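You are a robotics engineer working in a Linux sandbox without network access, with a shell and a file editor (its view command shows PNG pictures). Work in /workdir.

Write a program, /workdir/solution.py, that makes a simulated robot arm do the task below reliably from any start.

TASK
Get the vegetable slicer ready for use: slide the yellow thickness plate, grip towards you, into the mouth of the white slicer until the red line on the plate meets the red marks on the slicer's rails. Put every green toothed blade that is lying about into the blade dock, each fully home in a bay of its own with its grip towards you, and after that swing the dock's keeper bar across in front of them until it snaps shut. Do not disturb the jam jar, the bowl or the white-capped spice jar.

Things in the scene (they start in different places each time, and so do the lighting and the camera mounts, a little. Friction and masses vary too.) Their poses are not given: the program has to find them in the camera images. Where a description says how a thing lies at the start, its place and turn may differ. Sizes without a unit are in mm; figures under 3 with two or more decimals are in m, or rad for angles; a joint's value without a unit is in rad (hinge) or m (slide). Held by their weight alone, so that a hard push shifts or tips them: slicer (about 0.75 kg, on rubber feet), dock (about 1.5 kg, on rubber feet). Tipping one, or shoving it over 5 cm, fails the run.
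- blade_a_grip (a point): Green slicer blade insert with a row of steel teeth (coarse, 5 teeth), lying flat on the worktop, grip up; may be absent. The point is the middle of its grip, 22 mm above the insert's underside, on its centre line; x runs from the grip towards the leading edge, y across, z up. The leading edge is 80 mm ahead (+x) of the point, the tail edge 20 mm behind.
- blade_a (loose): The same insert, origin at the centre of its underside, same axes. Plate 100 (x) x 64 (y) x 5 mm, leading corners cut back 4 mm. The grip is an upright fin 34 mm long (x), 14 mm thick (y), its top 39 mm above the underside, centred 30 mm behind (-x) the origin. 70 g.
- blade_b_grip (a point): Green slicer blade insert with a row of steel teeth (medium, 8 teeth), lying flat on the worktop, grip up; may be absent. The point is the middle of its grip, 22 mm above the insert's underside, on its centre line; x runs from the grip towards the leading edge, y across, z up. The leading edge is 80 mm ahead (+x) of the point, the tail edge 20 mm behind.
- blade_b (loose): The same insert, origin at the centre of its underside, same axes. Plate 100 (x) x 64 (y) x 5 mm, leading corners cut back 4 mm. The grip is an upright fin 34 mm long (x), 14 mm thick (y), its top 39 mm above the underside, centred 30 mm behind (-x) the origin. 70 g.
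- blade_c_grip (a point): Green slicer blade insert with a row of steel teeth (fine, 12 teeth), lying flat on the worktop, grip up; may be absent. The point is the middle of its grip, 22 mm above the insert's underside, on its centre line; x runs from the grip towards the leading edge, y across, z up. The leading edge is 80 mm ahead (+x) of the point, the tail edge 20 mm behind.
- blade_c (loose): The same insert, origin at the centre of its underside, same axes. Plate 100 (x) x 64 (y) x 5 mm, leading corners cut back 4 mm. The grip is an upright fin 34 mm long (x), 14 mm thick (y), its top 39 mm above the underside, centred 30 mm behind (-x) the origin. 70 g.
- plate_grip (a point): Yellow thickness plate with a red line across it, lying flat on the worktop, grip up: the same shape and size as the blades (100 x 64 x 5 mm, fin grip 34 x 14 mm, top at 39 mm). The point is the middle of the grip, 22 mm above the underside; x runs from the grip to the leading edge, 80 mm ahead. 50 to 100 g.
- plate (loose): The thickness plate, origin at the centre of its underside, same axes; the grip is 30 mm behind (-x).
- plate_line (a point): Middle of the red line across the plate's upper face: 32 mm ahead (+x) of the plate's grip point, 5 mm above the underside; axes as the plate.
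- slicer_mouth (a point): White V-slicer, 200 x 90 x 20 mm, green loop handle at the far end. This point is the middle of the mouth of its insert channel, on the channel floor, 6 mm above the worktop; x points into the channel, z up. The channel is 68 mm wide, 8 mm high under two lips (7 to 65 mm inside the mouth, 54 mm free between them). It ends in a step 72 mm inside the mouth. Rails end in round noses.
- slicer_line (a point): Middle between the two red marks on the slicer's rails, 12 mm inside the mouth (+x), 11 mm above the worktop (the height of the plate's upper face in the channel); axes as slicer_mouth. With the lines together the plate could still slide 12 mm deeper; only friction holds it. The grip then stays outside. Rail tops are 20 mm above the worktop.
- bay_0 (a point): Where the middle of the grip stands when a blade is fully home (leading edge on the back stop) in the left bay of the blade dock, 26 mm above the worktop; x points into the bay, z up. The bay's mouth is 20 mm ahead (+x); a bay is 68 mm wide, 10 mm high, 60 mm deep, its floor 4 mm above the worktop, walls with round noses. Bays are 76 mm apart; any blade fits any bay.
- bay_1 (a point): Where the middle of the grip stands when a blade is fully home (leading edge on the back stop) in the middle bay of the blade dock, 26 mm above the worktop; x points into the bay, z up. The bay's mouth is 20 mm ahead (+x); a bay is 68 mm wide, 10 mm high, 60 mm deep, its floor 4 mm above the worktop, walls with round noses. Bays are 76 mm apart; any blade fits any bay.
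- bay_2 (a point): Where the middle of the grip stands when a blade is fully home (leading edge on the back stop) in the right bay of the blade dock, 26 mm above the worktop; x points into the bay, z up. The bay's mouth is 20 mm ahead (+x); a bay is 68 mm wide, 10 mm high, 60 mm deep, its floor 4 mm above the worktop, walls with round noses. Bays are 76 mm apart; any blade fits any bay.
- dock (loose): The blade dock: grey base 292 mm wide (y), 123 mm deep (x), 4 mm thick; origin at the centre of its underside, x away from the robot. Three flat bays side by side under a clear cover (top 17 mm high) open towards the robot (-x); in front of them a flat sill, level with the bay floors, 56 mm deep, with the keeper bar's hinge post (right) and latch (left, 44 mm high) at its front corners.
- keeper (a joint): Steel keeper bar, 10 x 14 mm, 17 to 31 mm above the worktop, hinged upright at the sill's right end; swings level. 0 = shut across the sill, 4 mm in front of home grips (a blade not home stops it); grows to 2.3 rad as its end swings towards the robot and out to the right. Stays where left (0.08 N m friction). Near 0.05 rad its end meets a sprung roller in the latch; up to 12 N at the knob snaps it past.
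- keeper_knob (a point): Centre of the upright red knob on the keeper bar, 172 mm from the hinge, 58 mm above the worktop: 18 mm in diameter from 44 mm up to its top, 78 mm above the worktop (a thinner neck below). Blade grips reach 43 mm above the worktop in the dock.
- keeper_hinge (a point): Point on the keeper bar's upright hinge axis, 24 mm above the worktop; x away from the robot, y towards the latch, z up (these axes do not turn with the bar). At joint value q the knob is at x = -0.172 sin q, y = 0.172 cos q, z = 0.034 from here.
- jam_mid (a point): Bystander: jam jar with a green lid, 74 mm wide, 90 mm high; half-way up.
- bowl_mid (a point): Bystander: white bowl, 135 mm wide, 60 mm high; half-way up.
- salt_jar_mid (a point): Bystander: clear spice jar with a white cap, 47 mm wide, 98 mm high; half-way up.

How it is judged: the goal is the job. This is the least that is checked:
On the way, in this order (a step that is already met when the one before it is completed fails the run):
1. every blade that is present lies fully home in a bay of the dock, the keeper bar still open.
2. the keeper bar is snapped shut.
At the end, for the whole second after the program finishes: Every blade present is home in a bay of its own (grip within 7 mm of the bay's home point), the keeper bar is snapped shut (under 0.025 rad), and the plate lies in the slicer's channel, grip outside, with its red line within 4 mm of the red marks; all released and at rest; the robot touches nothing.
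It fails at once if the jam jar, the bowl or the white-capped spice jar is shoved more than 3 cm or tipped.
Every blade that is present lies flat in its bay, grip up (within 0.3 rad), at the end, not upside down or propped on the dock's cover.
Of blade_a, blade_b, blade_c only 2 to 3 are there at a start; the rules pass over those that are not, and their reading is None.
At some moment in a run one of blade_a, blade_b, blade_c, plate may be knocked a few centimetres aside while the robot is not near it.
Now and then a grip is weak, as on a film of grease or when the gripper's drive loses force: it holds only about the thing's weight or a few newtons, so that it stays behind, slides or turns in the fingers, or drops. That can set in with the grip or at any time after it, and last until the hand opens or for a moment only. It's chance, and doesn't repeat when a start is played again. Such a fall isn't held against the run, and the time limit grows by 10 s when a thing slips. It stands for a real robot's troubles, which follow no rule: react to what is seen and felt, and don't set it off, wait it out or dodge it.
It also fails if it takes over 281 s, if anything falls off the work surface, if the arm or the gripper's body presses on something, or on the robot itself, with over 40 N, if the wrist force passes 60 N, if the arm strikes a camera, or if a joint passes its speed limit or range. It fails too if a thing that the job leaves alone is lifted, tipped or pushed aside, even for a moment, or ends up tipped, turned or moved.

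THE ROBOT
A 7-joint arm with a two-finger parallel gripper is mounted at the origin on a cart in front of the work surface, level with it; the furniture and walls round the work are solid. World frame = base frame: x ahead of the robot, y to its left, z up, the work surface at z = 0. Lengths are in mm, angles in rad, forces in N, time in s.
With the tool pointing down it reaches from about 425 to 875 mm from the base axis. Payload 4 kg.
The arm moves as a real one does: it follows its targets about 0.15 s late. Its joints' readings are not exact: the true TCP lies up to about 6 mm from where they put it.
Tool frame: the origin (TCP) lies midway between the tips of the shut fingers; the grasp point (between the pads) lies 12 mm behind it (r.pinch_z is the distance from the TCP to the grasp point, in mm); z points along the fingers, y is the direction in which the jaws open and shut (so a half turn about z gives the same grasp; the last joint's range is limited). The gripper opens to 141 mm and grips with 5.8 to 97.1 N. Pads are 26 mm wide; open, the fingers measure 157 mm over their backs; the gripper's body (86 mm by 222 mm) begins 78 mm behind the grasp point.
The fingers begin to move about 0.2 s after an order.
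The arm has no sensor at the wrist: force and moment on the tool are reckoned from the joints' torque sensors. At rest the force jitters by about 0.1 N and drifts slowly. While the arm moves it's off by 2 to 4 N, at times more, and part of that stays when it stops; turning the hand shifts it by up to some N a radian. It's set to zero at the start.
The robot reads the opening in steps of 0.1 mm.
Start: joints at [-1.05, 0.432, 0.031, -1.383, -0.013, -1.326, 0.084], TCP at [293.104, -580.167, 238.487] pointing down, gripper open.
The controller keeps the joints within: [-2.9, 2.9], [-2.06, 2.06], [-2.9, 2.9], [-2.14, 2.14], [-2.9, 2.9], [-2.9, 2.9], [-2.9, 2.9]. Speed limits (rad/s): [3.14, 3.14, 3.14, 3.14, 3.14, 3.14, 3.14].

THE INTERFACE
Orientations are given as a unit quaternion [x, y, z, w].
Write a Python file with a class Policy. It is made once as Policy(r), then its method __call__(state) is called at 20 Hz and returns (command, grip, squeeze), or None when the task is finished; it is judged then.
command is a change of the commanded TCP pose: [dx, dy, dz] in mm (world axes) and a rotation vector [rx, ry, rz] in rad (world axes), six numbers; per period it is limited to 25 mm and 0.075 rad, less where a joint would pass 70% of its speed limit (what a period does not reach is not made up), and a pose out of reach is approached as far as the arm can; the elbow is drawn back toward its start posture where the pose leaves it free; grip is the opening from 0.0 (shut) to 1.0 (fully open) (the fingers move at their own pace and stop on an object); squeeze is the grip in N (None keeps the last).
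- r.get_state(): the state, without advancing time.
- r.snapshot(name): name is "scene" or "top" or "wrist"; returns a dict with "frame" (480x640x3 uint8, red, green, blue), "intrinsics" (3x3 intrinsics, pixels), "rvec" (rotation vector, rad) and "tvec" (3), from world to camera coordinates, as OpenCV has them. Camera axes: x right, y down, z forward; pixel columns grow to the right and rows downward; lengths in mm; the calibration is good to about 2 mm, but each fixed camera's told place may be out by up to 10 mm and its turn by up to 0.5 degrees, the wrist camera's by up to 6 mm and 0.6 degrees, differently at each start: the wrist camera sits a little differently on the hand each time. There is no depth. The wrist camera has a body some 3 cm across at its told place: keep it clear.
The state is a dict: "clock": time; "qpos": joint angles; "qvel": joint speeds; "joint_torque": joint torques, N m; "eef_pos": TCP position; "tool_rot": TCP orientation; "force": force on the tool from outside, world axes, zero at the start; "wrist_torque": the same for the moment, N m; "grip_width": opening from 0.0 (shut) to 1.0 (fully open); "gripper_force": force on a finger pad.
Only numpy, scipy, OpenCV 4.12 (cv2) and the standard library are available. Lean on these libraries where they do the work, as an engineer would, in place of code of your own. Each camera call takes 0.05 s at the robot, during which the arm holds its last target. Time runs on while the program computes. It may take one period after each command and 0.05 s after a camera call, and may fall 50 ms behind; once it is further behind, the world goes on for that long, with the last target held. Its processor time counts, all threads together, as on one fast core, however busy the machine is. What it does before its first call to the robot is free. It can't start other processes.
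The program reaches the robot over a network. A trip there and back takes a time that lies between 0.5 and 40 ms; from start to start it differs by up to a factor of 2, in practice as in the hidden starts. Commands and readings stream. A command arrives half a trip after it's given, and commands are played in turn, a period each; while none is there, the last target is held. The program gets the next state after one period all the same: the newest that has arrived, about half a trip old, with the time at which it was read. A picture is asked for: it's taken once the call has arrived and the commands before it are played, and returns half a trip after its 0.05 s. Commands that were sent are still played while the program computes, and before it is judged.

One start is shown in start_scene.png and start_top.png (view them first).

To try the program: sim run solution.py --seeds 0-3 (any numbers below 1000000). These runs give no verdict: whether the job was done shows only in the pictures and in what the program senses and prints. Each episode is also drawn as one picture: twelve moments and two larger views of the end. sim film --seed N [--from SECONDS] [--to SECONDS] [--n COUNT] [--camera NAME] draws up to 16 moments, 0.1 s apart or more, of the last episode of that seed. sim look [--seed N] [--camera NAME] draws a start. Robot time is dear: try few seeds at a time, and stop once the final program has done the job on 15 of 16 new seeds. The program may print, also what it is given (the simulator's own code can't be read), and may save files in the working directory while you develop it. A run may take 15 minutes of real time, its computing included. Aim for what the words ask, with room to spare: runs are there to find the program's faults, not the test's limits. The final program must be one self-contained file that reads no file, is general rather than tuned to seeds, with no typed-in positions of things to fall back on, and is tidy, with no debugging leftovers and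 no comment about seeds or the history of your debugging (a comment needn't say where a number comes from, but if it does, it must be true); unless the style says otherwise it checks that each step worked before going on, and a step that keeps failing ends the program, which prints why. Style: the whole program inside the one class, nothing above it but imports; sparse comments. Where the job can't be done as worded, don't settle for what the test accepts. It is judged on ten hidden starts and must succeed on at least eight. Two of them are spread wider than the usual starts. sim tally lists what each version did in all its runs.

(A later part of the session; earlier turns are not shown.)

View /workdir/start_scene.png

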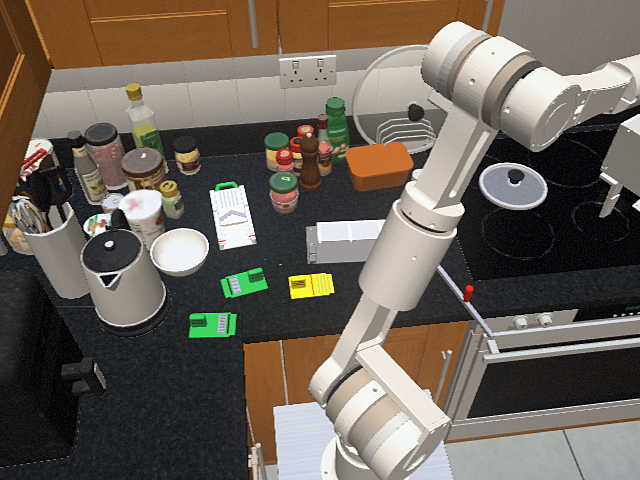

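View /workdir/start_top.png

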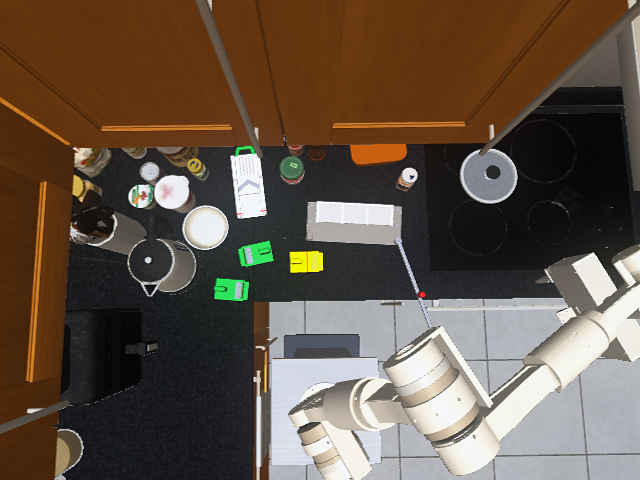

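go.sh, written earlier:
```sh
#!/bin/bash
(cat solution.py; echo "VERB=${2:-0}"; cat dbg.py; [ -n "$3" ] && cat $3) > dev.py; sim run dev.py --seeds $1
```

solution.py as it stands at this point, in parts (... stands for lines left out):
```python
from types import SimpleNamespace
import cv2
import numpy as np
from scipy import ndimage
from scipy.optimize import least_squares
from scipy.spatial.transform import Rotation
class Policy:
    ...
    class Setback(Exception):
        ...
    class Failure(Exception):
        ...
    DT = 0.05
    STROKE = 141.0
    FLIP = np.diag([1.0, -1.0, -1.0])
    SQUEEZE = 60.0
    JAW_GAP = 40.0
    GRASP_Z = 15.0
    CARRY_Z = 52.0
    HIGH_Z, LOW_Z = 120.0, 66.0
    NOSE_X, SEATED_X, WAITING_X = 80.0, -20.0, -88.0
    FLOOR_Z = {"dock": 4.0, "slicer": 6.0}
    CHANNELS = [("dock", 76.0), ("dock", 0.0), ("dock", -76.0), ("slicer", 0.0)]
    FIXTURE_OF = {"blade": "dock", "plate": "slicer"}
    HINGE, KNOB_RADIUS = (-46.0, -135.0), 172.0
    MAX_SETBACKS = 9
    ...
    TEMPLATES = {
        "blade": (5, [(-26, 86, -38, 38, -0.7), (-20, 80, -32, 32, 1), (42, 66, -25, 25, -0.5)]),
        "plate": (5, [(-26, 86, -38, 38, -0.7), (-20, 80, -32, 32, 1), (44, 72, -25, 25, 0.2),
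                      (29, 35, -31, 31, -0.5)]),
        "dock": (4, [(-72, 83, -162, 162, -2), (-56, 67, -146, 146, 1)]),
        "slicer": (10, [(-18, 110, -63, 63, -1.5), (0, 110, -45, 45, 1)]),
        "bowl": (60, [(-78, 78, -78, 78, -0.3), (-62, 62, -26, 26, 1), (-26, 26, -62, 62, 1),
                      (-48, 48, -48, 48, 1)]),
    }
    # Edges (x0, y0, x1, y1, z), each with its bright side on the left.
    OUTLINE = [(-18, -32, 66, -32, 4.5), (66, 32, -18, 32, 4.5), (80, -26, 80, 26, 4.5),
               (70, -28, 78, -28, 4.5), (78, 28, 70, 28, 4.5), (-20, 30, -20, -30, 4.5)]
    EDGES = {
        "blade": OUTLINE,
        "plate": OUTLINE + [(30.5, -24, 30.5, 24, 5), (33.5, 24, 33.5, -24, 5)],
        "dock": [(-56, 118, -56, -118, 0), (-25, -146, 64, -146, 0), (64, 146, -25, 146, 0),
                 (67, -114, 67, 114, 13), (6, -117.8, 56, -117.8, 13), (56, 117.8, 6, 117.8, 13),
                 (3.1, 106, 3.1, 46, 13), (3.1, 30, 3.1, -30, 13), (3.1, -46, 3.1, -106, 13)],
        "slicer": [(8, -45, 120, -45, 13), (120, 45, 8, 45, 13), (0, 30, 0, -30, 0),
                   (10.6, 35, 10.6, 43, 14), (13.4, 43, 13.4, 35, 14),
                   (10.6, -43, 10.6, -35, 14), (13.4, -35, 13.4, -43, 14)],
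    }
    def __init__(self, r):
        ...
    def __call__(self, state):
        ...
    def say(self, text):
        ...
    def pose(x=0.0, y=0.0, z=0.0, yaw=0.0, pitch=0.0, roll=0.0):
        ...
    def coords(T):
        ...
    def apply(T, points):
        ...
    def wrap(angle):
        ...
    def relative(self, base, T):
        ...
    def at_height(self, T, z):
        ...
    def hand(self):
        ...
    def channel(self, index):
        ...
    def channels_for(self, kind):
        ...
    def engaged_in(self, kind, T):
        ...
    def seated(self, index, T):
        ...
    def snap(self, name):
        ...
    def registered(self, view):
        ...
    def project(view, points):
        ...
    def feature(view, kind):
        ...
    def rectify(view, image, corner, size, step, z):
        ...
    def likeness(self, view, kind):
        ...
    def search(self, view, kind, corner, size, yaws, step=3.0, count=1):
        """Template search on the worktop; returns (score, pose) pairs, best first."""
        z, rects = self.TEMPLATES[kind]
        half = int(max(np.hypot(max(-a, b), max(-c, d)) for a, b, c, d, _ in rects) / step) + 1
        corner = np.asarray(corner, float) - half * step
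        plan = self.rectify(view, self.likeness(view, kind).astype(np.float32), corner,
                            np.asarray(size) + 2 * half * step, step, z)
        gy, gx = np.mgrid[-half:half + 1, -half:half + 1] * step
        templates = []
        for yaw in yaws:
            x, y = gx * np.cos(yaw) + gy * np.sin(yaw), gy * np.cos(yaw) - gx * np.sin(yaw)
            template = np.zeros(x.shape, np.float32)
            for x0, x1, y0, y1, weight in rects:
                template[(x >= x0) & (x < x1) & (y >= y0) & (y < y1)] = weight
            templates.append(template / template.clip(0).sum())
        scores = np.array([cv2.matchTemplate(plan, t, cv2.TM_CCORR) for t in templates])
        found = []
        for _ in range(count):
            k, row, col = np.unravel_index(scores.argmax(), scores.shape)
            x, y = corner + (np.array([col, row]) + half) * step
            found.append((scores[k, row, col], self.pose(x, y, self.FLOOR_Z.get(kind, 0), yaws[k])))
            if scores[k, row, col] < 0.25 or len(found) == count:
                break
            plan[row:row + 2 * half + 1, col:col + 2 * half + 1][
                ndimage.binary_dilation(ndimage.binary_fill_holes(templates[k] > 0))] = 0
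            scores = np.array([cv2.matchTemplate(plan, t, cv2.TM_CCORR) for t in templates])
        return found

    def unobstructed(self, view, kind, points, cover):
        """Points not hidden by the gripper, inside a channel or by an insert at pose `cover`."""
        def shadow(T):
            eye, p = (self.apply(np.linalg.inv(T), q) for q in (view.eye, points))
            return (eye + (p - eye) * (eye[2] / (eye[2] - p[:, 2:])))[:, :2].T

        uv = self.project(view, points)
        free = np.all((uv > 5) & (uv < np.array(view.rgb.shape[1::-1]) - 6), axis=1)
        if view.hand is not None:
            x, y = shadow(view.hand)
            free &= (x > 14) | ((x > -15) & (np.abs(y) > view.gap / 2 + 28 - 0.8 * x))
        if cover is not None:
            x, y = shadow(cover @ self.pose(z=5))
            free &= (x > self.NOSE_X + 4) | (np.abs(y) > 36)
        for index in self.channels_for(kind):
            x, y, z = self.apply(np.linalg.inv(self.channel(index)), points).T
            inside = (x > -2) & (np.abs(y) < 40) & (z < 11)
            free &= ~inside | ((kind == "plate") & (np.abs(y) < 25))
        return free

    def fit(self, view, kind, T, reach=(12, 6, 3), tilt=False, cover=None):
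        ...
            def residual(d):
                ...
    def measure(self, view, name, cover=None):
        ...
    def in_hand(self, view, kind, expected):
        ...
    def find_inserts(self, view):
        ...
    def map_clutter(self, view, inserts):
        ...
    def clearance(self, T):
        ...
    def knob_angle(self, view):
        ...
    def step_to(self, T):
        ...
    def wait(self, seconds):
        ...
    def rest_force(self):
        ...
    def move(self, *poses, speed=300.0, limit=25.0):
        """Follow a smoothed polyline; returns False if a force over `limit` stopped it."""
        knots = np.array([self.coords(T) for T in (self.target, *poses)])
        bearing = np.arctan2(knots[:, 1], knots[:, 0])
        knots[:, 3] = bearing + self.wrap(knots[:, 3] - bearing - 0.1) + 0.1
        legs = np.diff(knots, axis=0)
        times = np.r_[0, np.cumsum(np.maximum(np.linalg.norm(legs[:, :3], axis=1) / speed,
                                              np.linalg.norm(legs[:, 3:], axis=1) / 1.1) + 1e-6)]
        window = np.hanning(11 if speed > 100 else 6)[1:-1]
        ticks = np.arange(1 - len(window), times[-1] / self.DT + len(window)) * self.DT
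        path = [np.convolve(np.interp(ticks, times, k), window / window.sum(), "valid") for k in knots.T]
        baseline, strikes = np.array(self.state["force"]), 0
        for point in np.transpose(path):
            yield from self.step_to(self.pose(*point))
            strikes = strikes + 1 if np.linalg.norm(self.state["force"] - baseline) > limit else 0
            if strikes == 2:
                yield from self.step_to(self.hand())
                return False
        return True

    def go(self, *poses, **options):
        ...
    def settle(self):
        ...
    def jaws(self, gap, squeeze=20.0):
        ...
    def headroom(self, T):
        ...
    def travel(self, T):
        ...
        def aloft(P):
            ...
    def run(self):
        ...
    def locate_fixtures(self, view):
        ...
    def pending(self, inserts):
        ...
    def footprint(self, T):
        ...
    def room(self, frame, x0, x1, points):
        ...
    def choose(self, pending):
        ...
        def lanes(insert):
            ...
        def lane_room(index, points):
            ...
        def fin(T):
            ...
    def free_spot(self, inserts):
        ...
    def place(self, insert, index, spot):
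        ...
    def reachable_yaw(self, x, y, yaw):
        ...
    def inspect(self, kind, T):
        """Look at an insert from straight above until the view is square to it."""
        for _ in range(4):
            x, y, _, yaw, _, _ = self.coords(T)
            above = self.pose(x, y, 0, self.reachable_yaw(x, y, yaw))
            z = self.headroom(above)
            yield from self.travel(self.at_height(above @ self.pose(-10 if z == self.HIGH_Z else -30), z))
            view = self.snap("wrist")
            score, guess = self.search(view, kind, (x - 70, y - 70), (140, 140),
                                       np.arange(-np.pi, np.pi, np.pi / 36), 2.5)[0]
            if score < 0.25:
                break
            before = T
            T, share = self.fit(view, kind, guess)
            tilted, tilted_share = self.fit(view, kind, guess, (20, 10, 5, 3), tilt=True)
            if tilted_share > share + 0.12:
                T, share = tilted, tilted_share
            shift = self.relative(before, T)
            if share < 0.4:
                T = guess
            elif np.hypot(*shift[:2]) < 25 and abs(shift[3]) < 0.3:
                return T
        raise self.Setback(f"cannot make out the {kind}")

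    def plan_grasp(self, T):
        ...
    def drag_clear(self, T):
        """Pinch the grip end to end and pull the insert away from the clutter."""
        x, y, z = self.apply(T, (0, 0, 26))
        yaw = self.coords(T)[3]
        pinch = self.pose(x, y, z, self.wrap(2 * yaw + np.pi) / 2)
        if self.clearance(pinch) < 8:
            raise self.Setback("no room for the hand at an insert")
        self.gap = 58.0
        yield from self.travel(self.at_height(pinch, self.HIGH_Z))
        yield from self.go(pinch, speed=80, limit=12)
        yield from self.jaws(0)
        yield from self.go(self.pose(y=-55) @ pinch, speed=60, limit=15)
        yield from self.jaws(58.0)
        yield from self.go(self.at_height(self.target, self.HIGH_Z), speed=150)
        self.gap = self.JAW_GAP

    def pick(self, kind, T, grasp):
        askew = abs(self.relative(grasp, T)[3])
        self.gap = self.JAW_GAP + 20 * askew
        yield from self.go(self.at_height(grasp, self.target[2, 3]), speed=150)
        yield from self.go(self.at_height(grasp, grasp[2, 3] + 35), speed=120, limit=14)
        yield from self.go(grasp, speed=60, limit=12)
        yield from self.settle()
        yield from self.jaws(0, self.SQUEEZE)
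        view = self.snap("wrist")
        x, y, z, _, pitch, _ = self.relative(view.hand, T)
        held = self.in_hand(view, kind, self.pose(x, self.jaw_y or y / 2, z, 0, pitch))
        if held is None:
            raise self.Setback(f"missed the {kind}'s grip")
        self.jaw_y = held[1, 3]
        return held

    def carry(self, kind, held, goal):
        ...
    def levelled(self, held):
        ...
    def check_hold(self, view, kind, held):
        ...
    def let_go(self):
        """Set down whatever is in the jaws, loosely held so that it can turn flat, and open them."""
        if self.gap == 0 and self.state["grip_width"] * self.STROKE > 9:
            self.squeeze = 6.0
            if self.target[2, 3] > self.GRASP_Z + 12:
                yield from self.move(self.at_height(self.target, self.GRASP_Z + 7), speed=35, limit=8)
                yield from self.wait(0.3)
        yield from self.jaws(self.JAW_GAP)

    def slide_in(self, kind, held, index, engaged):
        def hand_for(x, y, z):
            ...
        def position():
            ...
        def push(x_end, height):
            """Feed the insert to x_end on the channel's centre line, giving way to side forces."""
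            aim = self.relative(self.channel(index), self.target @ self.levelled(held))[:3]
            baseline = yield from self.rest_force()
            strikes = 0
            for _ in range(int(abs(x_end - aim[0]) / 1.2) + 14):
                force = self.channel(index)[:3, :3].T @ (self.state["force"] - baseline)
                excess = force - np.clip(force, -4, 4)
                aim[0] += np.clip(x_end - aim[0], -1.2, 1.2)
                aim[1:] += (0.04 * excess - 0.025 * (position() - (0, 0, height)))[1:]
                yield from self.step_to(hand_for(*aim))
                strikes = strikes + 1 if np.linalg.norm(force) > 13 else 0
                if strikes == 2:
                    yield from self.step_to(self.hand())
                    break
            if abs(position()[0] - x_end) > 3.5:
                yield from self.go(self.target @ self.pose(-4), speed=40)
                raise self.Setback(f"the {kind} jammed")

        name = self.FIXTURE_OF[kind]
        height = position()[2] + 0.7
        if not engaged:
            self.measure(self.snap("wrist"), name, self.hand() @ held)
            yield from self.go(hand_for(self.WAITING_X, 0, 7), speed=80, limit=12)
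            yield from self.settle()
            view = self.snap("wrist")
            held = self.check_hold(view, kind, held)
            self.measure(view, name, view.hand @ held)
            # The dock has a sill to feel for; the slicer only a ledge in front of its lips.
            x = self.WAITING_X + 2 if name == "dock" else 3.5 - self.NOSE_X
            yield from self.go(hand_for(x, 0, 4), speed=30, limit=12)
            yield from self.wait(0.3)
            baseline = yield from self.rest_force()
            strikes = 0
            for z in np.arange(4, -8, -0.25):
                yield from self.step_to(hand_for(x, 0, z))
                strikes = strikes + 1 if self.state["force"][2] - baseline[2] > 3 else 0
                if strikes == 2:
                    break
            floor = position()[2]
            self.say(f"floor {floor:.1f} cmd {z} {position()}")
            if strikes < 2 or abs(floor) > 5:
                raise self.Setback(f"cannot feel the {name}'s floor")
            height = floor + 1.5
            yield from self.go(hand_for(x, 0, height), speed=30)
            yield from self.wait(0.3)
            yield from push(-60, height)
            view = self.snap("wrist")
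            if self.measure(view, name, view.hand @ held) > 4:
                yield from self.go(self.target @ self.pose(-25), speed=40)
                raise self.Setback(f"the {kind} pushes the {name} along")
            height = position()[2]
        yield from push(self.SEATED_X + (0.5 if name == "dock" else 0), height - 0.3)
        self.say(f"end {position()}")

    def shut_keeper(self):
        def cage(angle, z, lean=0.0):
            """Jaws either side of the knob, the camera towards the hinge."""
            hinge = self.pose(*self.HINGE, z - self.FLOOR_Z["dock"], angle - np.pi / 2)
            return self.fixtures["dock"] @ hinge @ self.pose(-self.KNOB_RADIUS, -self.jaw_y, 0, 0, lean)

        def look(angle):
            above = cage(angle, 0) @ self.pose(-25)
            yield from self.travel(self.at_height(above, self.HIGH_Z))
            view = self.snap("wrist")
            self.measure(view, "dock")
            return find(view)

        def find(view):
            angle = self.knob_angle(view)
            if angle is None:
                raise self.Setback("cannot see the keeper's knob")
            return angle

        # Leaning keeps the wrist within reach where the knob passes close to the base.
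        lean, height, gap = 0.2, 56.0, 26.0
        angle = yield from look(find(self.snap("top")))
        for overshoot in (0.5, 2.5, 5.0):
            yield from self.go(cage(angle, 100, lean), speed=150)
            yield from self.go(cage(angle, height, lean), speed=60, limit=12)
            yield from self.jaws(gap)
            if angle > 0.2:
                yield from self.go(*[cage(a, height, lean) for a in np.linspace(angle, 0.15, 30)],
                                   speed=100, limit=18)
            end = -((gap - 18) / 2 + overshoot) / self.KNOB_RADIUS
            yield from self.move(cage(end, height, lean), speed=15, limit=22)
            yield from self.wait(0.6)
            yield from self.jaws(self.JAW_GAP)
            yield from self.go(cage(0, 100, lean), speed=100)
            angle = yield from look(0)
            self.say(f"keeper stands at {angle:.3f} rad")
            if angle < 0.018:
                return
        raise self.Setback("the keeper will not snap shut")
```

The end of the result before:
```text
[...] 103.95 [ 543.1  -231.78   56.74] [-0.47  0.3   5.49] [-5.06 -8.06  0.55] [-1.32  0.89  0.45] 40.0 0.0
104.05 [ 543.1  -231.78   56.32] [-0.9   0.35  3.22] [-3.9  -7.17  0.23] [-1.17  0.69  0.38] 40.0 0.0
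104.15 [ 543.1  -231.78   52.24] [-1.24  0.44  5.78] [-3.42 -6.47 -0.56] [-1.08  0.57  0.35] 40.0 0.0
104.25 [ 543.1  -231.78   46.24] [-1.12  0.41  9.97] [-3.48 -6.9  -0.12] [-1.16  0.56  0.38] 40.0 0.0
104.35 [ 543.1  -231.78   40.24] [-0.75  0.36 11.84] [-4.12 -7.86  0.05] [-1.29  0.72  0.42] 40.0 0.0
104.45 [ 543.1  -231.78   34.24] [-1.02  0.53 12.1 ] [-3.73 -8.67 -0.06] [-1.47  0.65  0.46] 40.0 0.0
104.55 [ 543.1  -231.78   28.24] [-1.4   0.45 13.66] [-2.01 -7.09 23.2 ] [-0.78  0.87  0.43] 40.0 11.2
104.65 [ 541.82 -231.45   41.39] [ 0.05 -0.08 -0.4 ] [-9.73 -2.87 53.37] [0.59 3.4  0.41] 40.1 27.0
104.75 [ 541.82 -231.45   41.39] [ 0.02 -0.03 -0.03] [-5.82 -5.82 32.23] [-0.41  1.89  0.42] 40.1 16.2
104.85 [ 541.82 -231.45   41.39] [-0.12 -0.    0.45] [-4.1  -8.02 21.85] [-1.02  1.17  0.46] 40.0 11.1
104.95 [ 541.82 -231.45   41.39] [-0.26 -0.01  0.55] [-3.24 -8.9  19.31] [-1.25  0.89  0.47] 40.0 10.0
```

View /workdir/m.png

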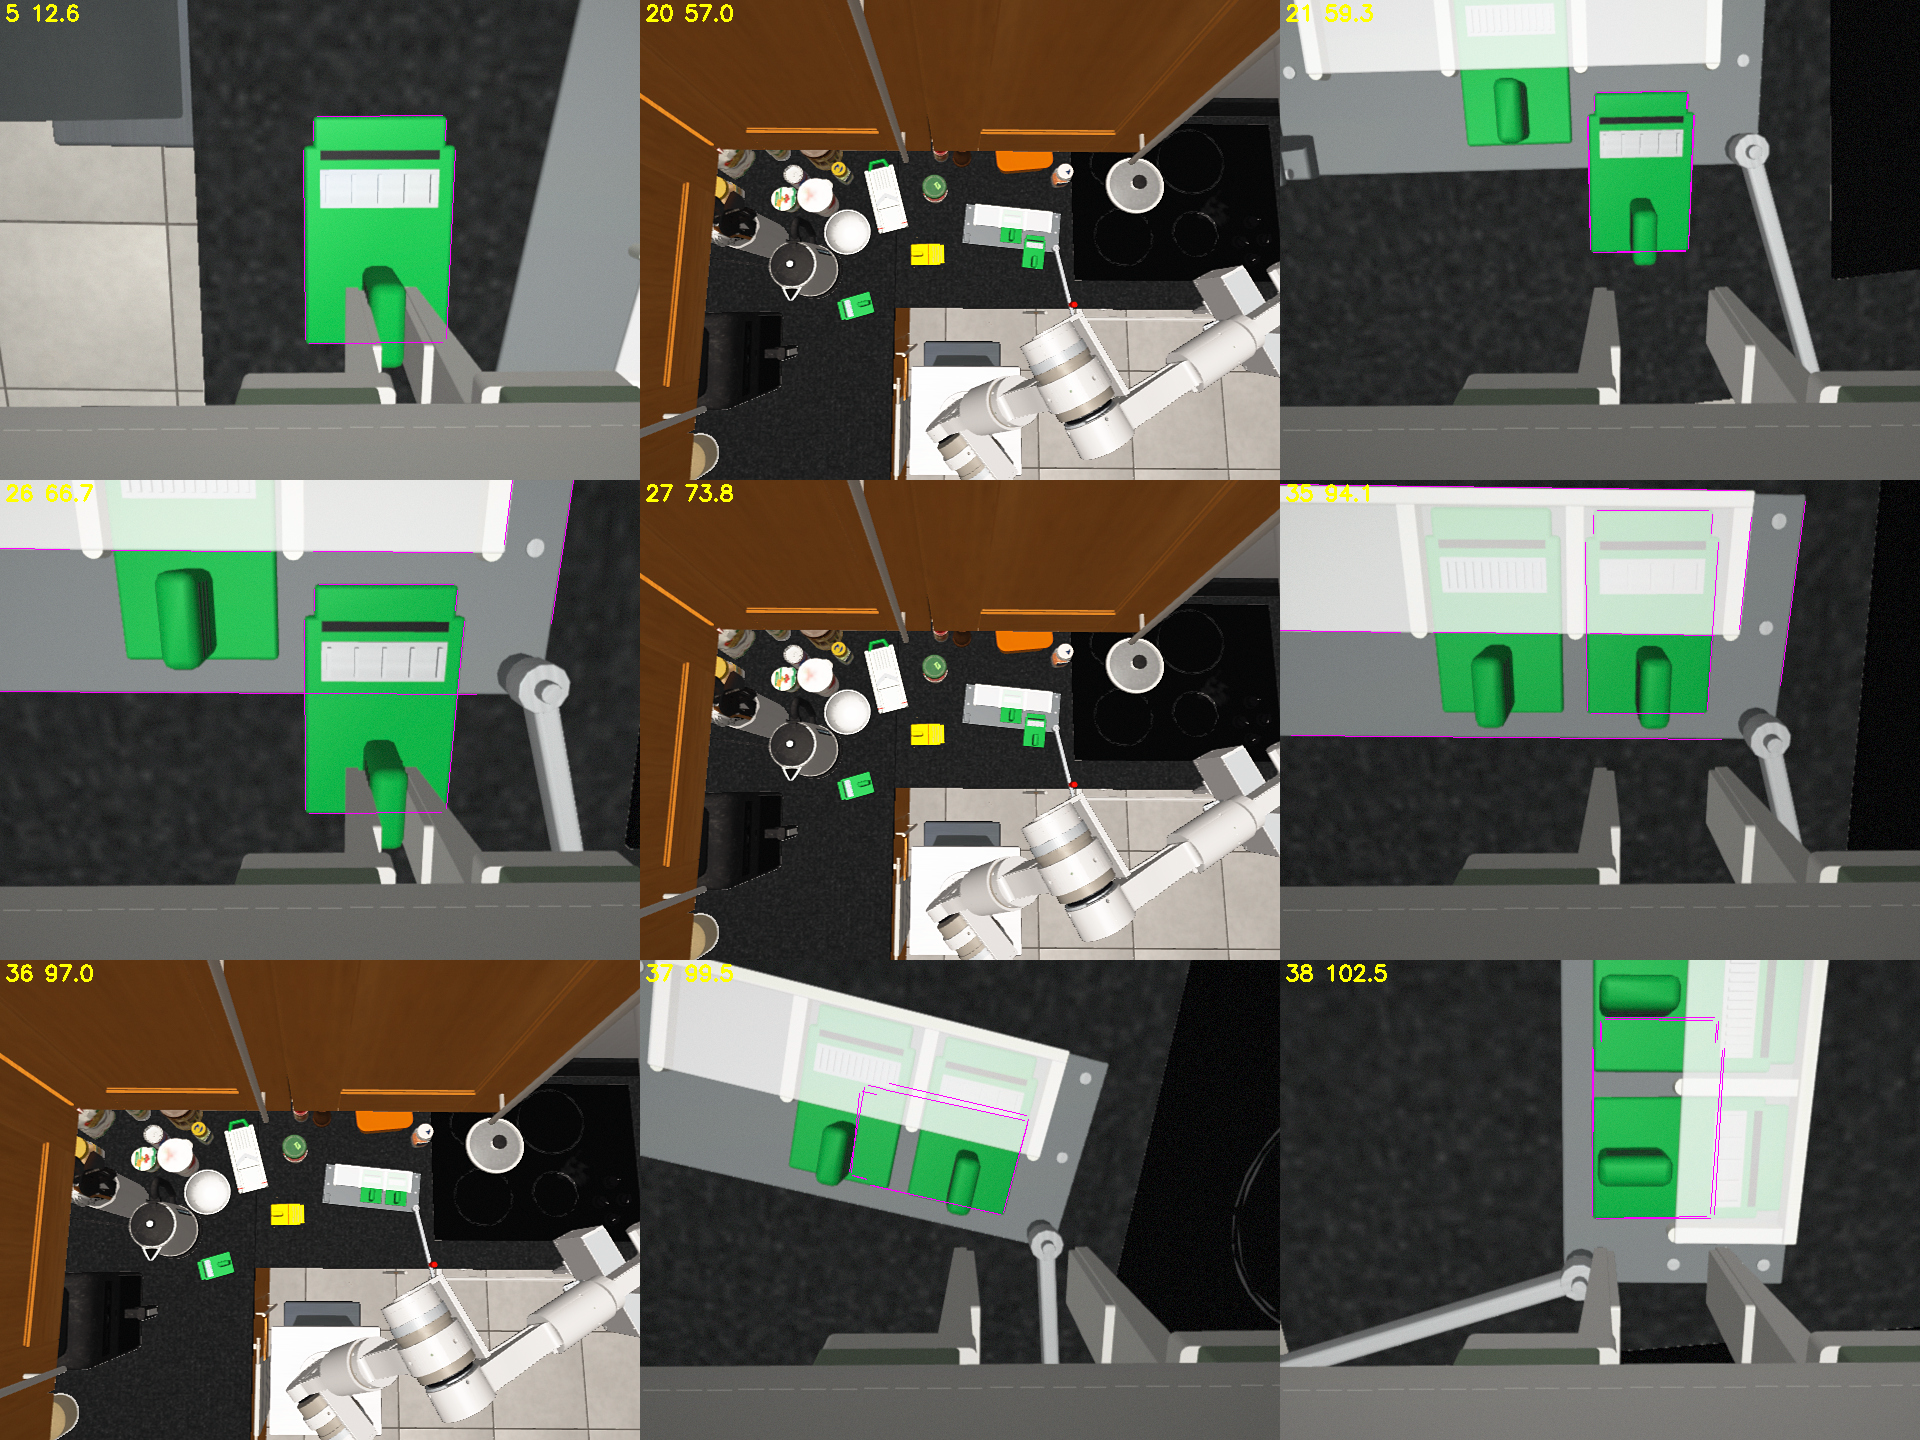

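```bash
cd /workdir; cat > ed.py <<'E'
s=open('solution.py').read()
def rep(a,b):
    global s
    assert s.count(a)>=1,a
    s=s.replace(a,b)
def between(a,b,new):
    global s
    i=s.index(a);j=s.index(b,i) if b else len(s);s=s[:i]+new+s[j:]
def save(): open('solution.py','w').write(s)
E
python3 - <<'E'
from ed import *
between("        scores = np.array([cv2.matchTemplate","    def unobstructed",'''        # An insert that lies along a channel is partly hidden, so it is given a head start.
        favour = np.zeros((len(yaws), *(np.array(plan.shape) - 2 * half)), np.float32)
        for channel in map(self.channel, self.channels_for(kind)):
            lane = (self.apply(channel, [(-75, 0, 0), (-10, 0, 0)])[:, :2] - corner) / step - half
            for k in np.flatnonzero(np.abs(self.wrap(yaws - self.coords(channel)[3])) < 0.11):
                cv2.line(favour[k], *lane.round().astype(int).tolist(), 0.2, 3)
        found = []
        for _ in range(count):
            scores = np.array([cv2.matchTemplate(plan, t, cv2.TM_CCORR) for t in templates])
            k, row, col = np.unravel_index((scores + favour * (scores > 0.4)).argmax(), scores.shape)
            x, y = corner + (np.array([col, row]) + half) * step
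            found.append((scores[k, row, col], self.pose(x, y, self.FLOOR_Z.get(kind, 0), yaws[k])))
            taken = ndimage.binary_dilation(ndimage.binary_fill_holes(templates[k] > 0))
            plan[row:row + 2 * half + 1, col:col + 2 * half + 1][taken] = 0
        return found

''')
rep("(78, 28, 70, 28, 4.5), (-20, 30, -20, -30, 4.5)]","(78, 28, 70, 28, 4.5),\n               (-20, 30, -20, 12, 4.5), (-20, -14, -20, -30, 4.5)]")
rep("""            score, guess = self.search(view, kind, (x - 70, y - 70), (140, 140),""","""            score, guess = self.search(view, kind, self.apply(T, (25, 0, 0))[:2] - 55, (110, 110),""")
rep("            if score < 0.25:\n                break","            if score < 0.35:\n                break")
rep("            if share < 0.4:\n                T = guess","            if share < 0.5:\n                T = guess")
rep("""                yield from self.step_to(self.hand())
                return False""","""                away = self.state["force"] - baseline
                yield from self.step_to(self.pose(*3 * away / np.linalg.norm(away)) @ self.hand())
                return False""")
rep("grasp[2, 3] + 35), speed=120, limit=14)","grasp[2, 3] + 36), speed=120, limit=14)")
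rep("yield from self.go(grasp, speed=60, limit=12)","yield from self.go(grasp, speed=32, limit=10)")
rep("yield from self.go(pinch, speed=80, limit=12)","yield from self.go(pinch, speed=32, limit=10)")
rep("speed=35, limit=8","speed=30, limit=8")
rep("yield from self.go(cage(angle, height, lean), speed=60, limit=12)","yield from self.go(cage(angle, height, lean), speed=32, limit=10)")
rep("cage(angle, 100, lean)","cage(angle, 92, lean)");rep("cage(0, 100, lean)","cage(0, 92, lean)")
rep("""            baseline = yield from self.rest_force()
            strikes = 0
            for _ in range(int(abs""","""            strikes = 0
            for _ in range(int(abs""")
rep("""        if not engaged:
            self.measure""","""        if engaged:
            baseline = yield from self.rest_force()
        else:
            self.measure""")
rep("height - 0.3)","height)")
rep("""            height = floor + 1.5
            yield from self.go(hand_for(x, 0, height), speed=30)
            yield from self.wait(0.3)
""","""            height = floor + 1.6
            yield from self.go(hand_for(x, 0, height), speed=30)
            for _ in range(30):
                yield np.zeros(6)
                if position()[2] > floor + 0.7:
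                    break
""")
save()
E
echo "TMAX=200" > x.py; ./go.sh 0 1 x.py | grep -v "fit.*dock"
```

```text
seed 0: ran (186.11 s, 4.33 s of it while the program computed)
  peaks (forces smoothed over 0.04 s; joint_speed as a share of its limit): {'wrist_N': 10.8, 'joint_speed': 0.6}
  printed:
       search 0 dock [(0.88, [566.0, -138.0, -6.0])]
       search 0 slicer [(0.93, [562.0, 222.0, 14.0])]
       search 1 dock [(0.9, [558.0, -142.0, -6.0])]
       fit 2 4.7 slicer [563.07 220.43   5.62  14.55   0.     0.  ] 0.2 
       search 2 slicer [(0.93, [556.0, 218.0, 14.0])]
       fit 2 4.7 slicer [555.97 218.56   5.58  14.59   0.     0.  ] 0.99 
       search 2 blade [(0.88, [332.0, 300.0, 105.0]), (0.86, [408.0, -192.0, 90.0]), (0.84, [464.0, 260.0, -105.0])]
       search 2 plate [(0.83, [480.0, 144.0, -90.0])]
       search 2 bowl [(0.91, [539.0, 345.0, 0.0])]
       search 3 blade [(0.88, [413.0, -197.0, 90.0])]
       fit 3 7.1 blade [ 414.96 -195.67   -1.61   90.47    0.      0.  ] 1.0 
       fit 3 7.1 blade [ 414.94 -195.67   -1.53   90.44    0.26    0.23] 1.0 [   5.32   -7.64 -121.76    0.25    0.13    0.33]
       grasp room 179.9 askew -0.0
       fit 4 11.6 blade [ 413.9  -195.27   -2.01   90.25    0.28   -1.3 ] 1.0 [  0.63  -0.69 -15.43  -0.23   0.16  -1.23]
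       fit 5 12.9 blade [ 415.11 -193.6    52.09   90.52    0.23   -0.84] 1.0 [  0.71  -0.68 -15.39  -0.21   0.11  -0.76]
       fit 6 15.6 blade [ 461.48 -206.56   51.22   -5.95    1.28   -2.14] 1.0 [  0.02  -0.46 -16.01  -0.29   1.03  -2.03]
       fit 8 16.9 blade [ 459.77 -210.7    12.22   -6.11    1.19   -1.47] 1.0 [  0.29  -0.82 -15.23  -0.33   0.96  -1.39]
    [ 19.5 s] floor -2.5 cmd -4.75 [-86.74   0.2   -2.49]
    [ 25.6 s] end [-20.46  -0.01  -1.32]
       fit 10 28.3 blade [ 528.81 -216.61    1.29   -5.39    0.      0.  ] 1.0 
    [ 28.3 s] blade is in, -0.6 mm from its mark
       search 11 blade [(0.88, [332.0, 300.0, 105.0]), (0.84, [464.0, 260.0, -105.0]), (0.63, [528.0, -216.0, -8.0])]
       search 11 plate [(0.83, [480.0, 144.0, -90.0])]
       search 12 blade [(0.9, [470.0, 266.0, -105.0])]
       fit 12 34.8 blade [ 470.39  265.99   -1.75 -103.87    0.      0.  ] 1.0 
       fit 12 34.8 blade [ 470.43  265.98   -1.59 -103.91    0.44    0.74] 1.0 [   2.51    5.77 -121.89    1.12    0.33    0.8 ]
       grasp room 56.4 askew -0.0
       fit 13 39.2 blade [ 468.87  265.74   -1.96 -103.68    0.34   -0.59] 1.0 [  1.94  -0.72 -15.27   0.16   0.2   -0.49]
       fit 14 40.5 blade [ 468.71  265.95   52.31 -103.65    0.31   -0.06] 1.0 [  1.82  -0.73 -15.1    0.18   0.19   0.05]
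       fit 15 43.8 blade [ 467.82 -133.99   52.45   -6.07    1.29   -0.78] 0.92 [  1.5   -0.81 -15.05   0.07   1.16  -0.65]
       fit 17 45.0 blade [ 468.69 -132.04   12.14   -5.99    1.27   -2.1 ] 1.0 [  1.69  -0.53 -15.55   0.06   1.13  -2.  ]
    [ 47.5 s] floor -2.2 cmd -3.75 [-86.61   0.39  -2.24]
    [ 52.6 s] end [-20.85   0.07  -0.43]
       fit 19 55.4 blade [ 536.35 -139.64    1.27   -5.64    0.      0.  ] 1.0 
    [ 55.4 s] blade is in, -1.2 mm from its mark
       search 20 blade [(0.88, [332.0, 300.0, 105.0]), (0.85, [460.0, -204.0, -8.0]), (0.62, [532.0, -140.0, -8.0])]
       search 20 plate [(0.83, [480.0, 144.0, -90.0])]
       search 21 blade [(0.89, [460.0, -205.0, -10.0])]
       fit 21 60.8 blade [ 460.05 -203.79   -0.01   -9.46    0.      0.  ] 1.0 
       fit 21 60.8 blade [ 460.23 -203.8    -0.33   -9.2    -3.9     1.17] 1.0 [  13.51    0.21 -119.87   -1.74   -4.15    1.3 ]
       grasp room 221.5 askew -0.0
       fit 22 65.2 blade [ 461.   -203.29    0.75   -9.86   -4.04    0.84] 1.0 [  3.39  -0.48 -14.27  -0.43  -4.18   0.94]
       fit 23 66.5 blade [ 461.55 -202.4    52.31   -9.78   -4.      1.18] 1.0 [  3.54  -0.25 -14.    -0.43  -4.15   1.28]
       fit 24 67.6 blade [ 460.32 -208.79   52.28   -6.04    0.09    1.13] 1.0 [  3.38  -0.82 -13.95  -0.47  -4.19   1.23]
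       fit 26 68.9 blade [ 460.93 -208.29   11.25   -5.92    0.11    1.24] 1.0 [  3.58  -0.38 -13.97  -0.42  -4.19   1.34]
    [ 71.0 s] floor -0.8 cmd -2.25 [-86.56   0.28  -0.77]
    [ 76.2 s] end [-20.85   0.12   1.23]
       fit 28 78.9 blade [ 528.62 -216.54    1.4    -5.24    0.      0.  ] 1.0 
    [ 78.9 s] blade is in, -0.9 mm from its mark
       search 29 blade [(0.88, [332.0, 300.0, 105.0]), (0.63, [528.0, -216.0, -8.0]), (0.62, [532.0, -140.0, -8.0])]
       search 29 plate [(0.83, [480.0, 144.0, -90.0])]
       search 30 plate [(0.87, [485.0, 149.0, -90.0])]
       fit 30 85.1 plate [484.92 149.47  -1.54 -88.72   0.     0.  ] 1.0 
       fit 30 85.1 plate [484.98 149.45  -1.36 -88.75  -0.06   1.22] 1.0 [   4.78    6.51 -121.68    1.26   -0.15    1.31]
       grasp room 59.6 askew -0.0
       fit 31 89.5 plate [483.64 148.81  -0.12 -88.6    0.33   2.12] 1.0 [  2.32  -0.55 -13.66   0.09   0.19   2.21]
       fit 32 90.8 plate [483.28 149.68  52.08 -88.49   0.31   2.16] 1.0 [  2.11  -0.59 -13.69   0.1    0.21   2.27]
       fit 33 93.8 plate [469.77 196.67  52.84  14.52   0.41   2.53] 1.0 [  2.28  -1.13 -13.27  -0.04   0.29   2.63]
       fit 34 93.8 slicer [556.   217.79   5.43  14.49   0.     0.  ] 0.96 
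       fit 35 95.0 plate [468.03 196.74  12.45  14.6    0.53   2.53] 1.0 [  2.52  -0.21 -13.11   0.05   0.27   2.66]
       fit 35 95.0 slicer [555.97 217.18   5.77  14.51   0.     0.  ] 0.95 
    [ 97.1 s] floor 0.8 cmd -0.5 [-77.17   0.85   0.84]
       fit 36 99.3 slicer [555.88 216.89   5.62  14.57   0.     0.  ] 0.96 
    [101.6 s] end [-21.05   0.36   2.54]
       fit 37 104.3 slicer [555.9  217.43   5.49  14.57   0.     0.  ] 0.99 
       fit 37 104.3 plate [535.07 212.39   4.4   14.32   0.     0.  ] 0.86 
    [104.3 s] plate is in, -1.4 mm from its mark
       search 38 blade [(0.88, [332.0, 300.0, 105.0]), (0.63, [528.0, -216.0, -8.0]), (0.62, [532.0, -140.0, -8.0])]
       search 38 plate [(0.8, [536.0, 212.0, 15.0])]
       search 39 blade [(0.89, [336.0, 297.0, 105.0])]
       fit 39 112.1 blade [336.55 297.99  -0.67 106.19   0.     0.  ] 1.0 
       fit 39 112.1 blade [336.54 297.99  -0.63 106.19   0.04   0.18] 1.0 [   6.76   -4.56 -120.86    1.11   -0.15    0.3 ]
       grasp room 36.2 askew -0.0
       fit 40 116.5 blade [335.58 297.26  -1.11 105.89   0.16   0.05] 1.0 [ -0.13  -0.62 -15.6   -0.32   0.02   0.14]
       fit 41 117.8 blade [334.41 298.73  51.8  106.13   0.09   0.02] 1.0 [ -0.07  -0.57 -15.81  -0.3   -0.04   0.1 ]
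       fit 42 121.5 blade [477.38 -56.88  52.48  -6.02   1.19   0.44] 0.92 [ -0.65  -0.59 -15.66  -0.38   1.08   0.58]
       fit 44 122.8 blade [476.14 -58.64   8.86  -6.22   1.16  -1.54] 1.0 [ -0.36  -0.91 -16.03  -0.46   0.85  -1.37]
    [125.0 s] floor -0.6 cmd -2.0 [-87.11   0.27  -0.59]
    [129.6 s] end [-20.57   0.13   0.84]
       fit 46 132.3 blade [544.53 -64.47   1.3   -5.28   0.     0.  ] 1.0 
    [132.3 s] blade is in, -1.0 mm from its mark
       search 47 blade [(0.63, [528.0, -216.0, -8.0]), (0.62, [532.0, -140.0, -8.0]), (0.62, [544.0, -64.0, -0.0])]
       search 47 plate [(0.8, [536.0, 212.0, 15.0])]
       search 49 dock [(0.02, [524.0, -178.0, -18.0])]
    [137.9 s] setback: cannot measure the dock
       search 50 blade [(0.63, [528.0, -216.0, -8.0]), (0.62, [532.0, -140.0, -8.0]), (0.62, [544.0, -64.0, -0.0])]
       search 50 plate [(0.8, [536.0, 212.0, 15.0])]
       search 52 dock [(0.02, [524.0, -178.0, -18.0])]
    [143.1 s] setback: cannot measure the dock
       search 53 blade [(0.63, [528.0, -216.0, -8.0]), (0.62, [532.0, -140.0, -8.0]), (0.62, [544.0, -64.0, -0.0])]
       search 53 plate [(0.8, [536.0, 212.0, 15.0])]
       search 55 dock [(0.02, [524.0, -178.0, -18.0])]
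    [148.2 s] setback: cannot measure the dock
       search 56 blade [(0.63, [528.0, -216.0, -8.0]), (0.62, [532.0, -140.0, -8.0]), (0.62, [544.0, -64.0, -0.0])]
       search 56 plate [(0.8, [536.0, 212.0, 15.0])]
       search 58 dock [(0.02, [524.0, -178.0, -18.0])]
    [153.4 s] setback: cannot measure the dock
       search 59 blade [(0.63, [528.0, -216.0, -8.0]), (0.62, [532.0, -140.0, -8.0]), (0.62, [544.0, -64.0, -0.0])]
       search 59 plate [(0.8, [536.0, 212.0, 15.0])]
       search 61 dock [(0.02, [524.0, -178.0, -18.0])]
    [158.5 s] setback: cannot measure the dock
       search 62 blade [(0.63, [528.0, -216.0, -8.0]), (0.62, [532.0, -140.0, -8.0]), (0.62, [544.0, -64.0, -0.0])]
       search 62 plate [(0.8, [536.0, 212.0, 15.0])]
       search 64 dock [(0.02, [524.0, -178.0, -18.0])]
    [163.6 s] setback: cannot measure the dock
       search 65 blade [(0.63, [528.0, -216.0, -8.0]), (0.62, [532.0, -140.0, -8.0]), (0.62, [544.0, -64.0, -0.0])]
       search 65 plate [(0.8, [536.0, 212.0, 15.0])]
       search 67 dock [(0.02, [524.0, -178.0, -18.0])]
    [168.7 s] setback: cannot measure the dock
       search 68 blade [(0.63, [528.0, -216.0, -8.0]), (0.62, [532.0, -140.0, -8.0]), (0.62, [544.0, -64.0, -0.0])]
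       search 68 plate [(0.8, [536.0, 212.0, 15.0])]
       search 70 dock [(0.02, [524.0, -178.0, -18.0])]
    [173.8 s] setback: cannot measure the dock
       search 71 blade [(0.63, [528.0, -216.0, -8.0]), (0.62, [532.0, -140.0, -8.0]), (0.62, [544.0, -64.0, -0.0])]
       search 71 plate [(0.8, [536.0, 212.0, 15.0])]
       search 73 dock [(0.02, [524.0, -178.0, -18.0])]
    [178.9 s] setback: cannot measure the dock
       search 74 blade [(0.63, [528.0, -216.0, -8.0]), (0.62, [532.0, -140.0, -8.0]), (0.62, [544.0, -64.0, -0.0])]
       search 74 plate [(0.8, [536.0, 212.0, 15.0])]
       search 76 dock [(0.02, [524.0, -178.0, -18.0])]
    [184.0 s] setback: cannot measure the dock
    [184.7 s] giving up: too many setbacks, the last: cannot measure the dock
    id 78868420
seed 0 drawn, picture: /workdir/pics/film_22_0.png
1 run
```

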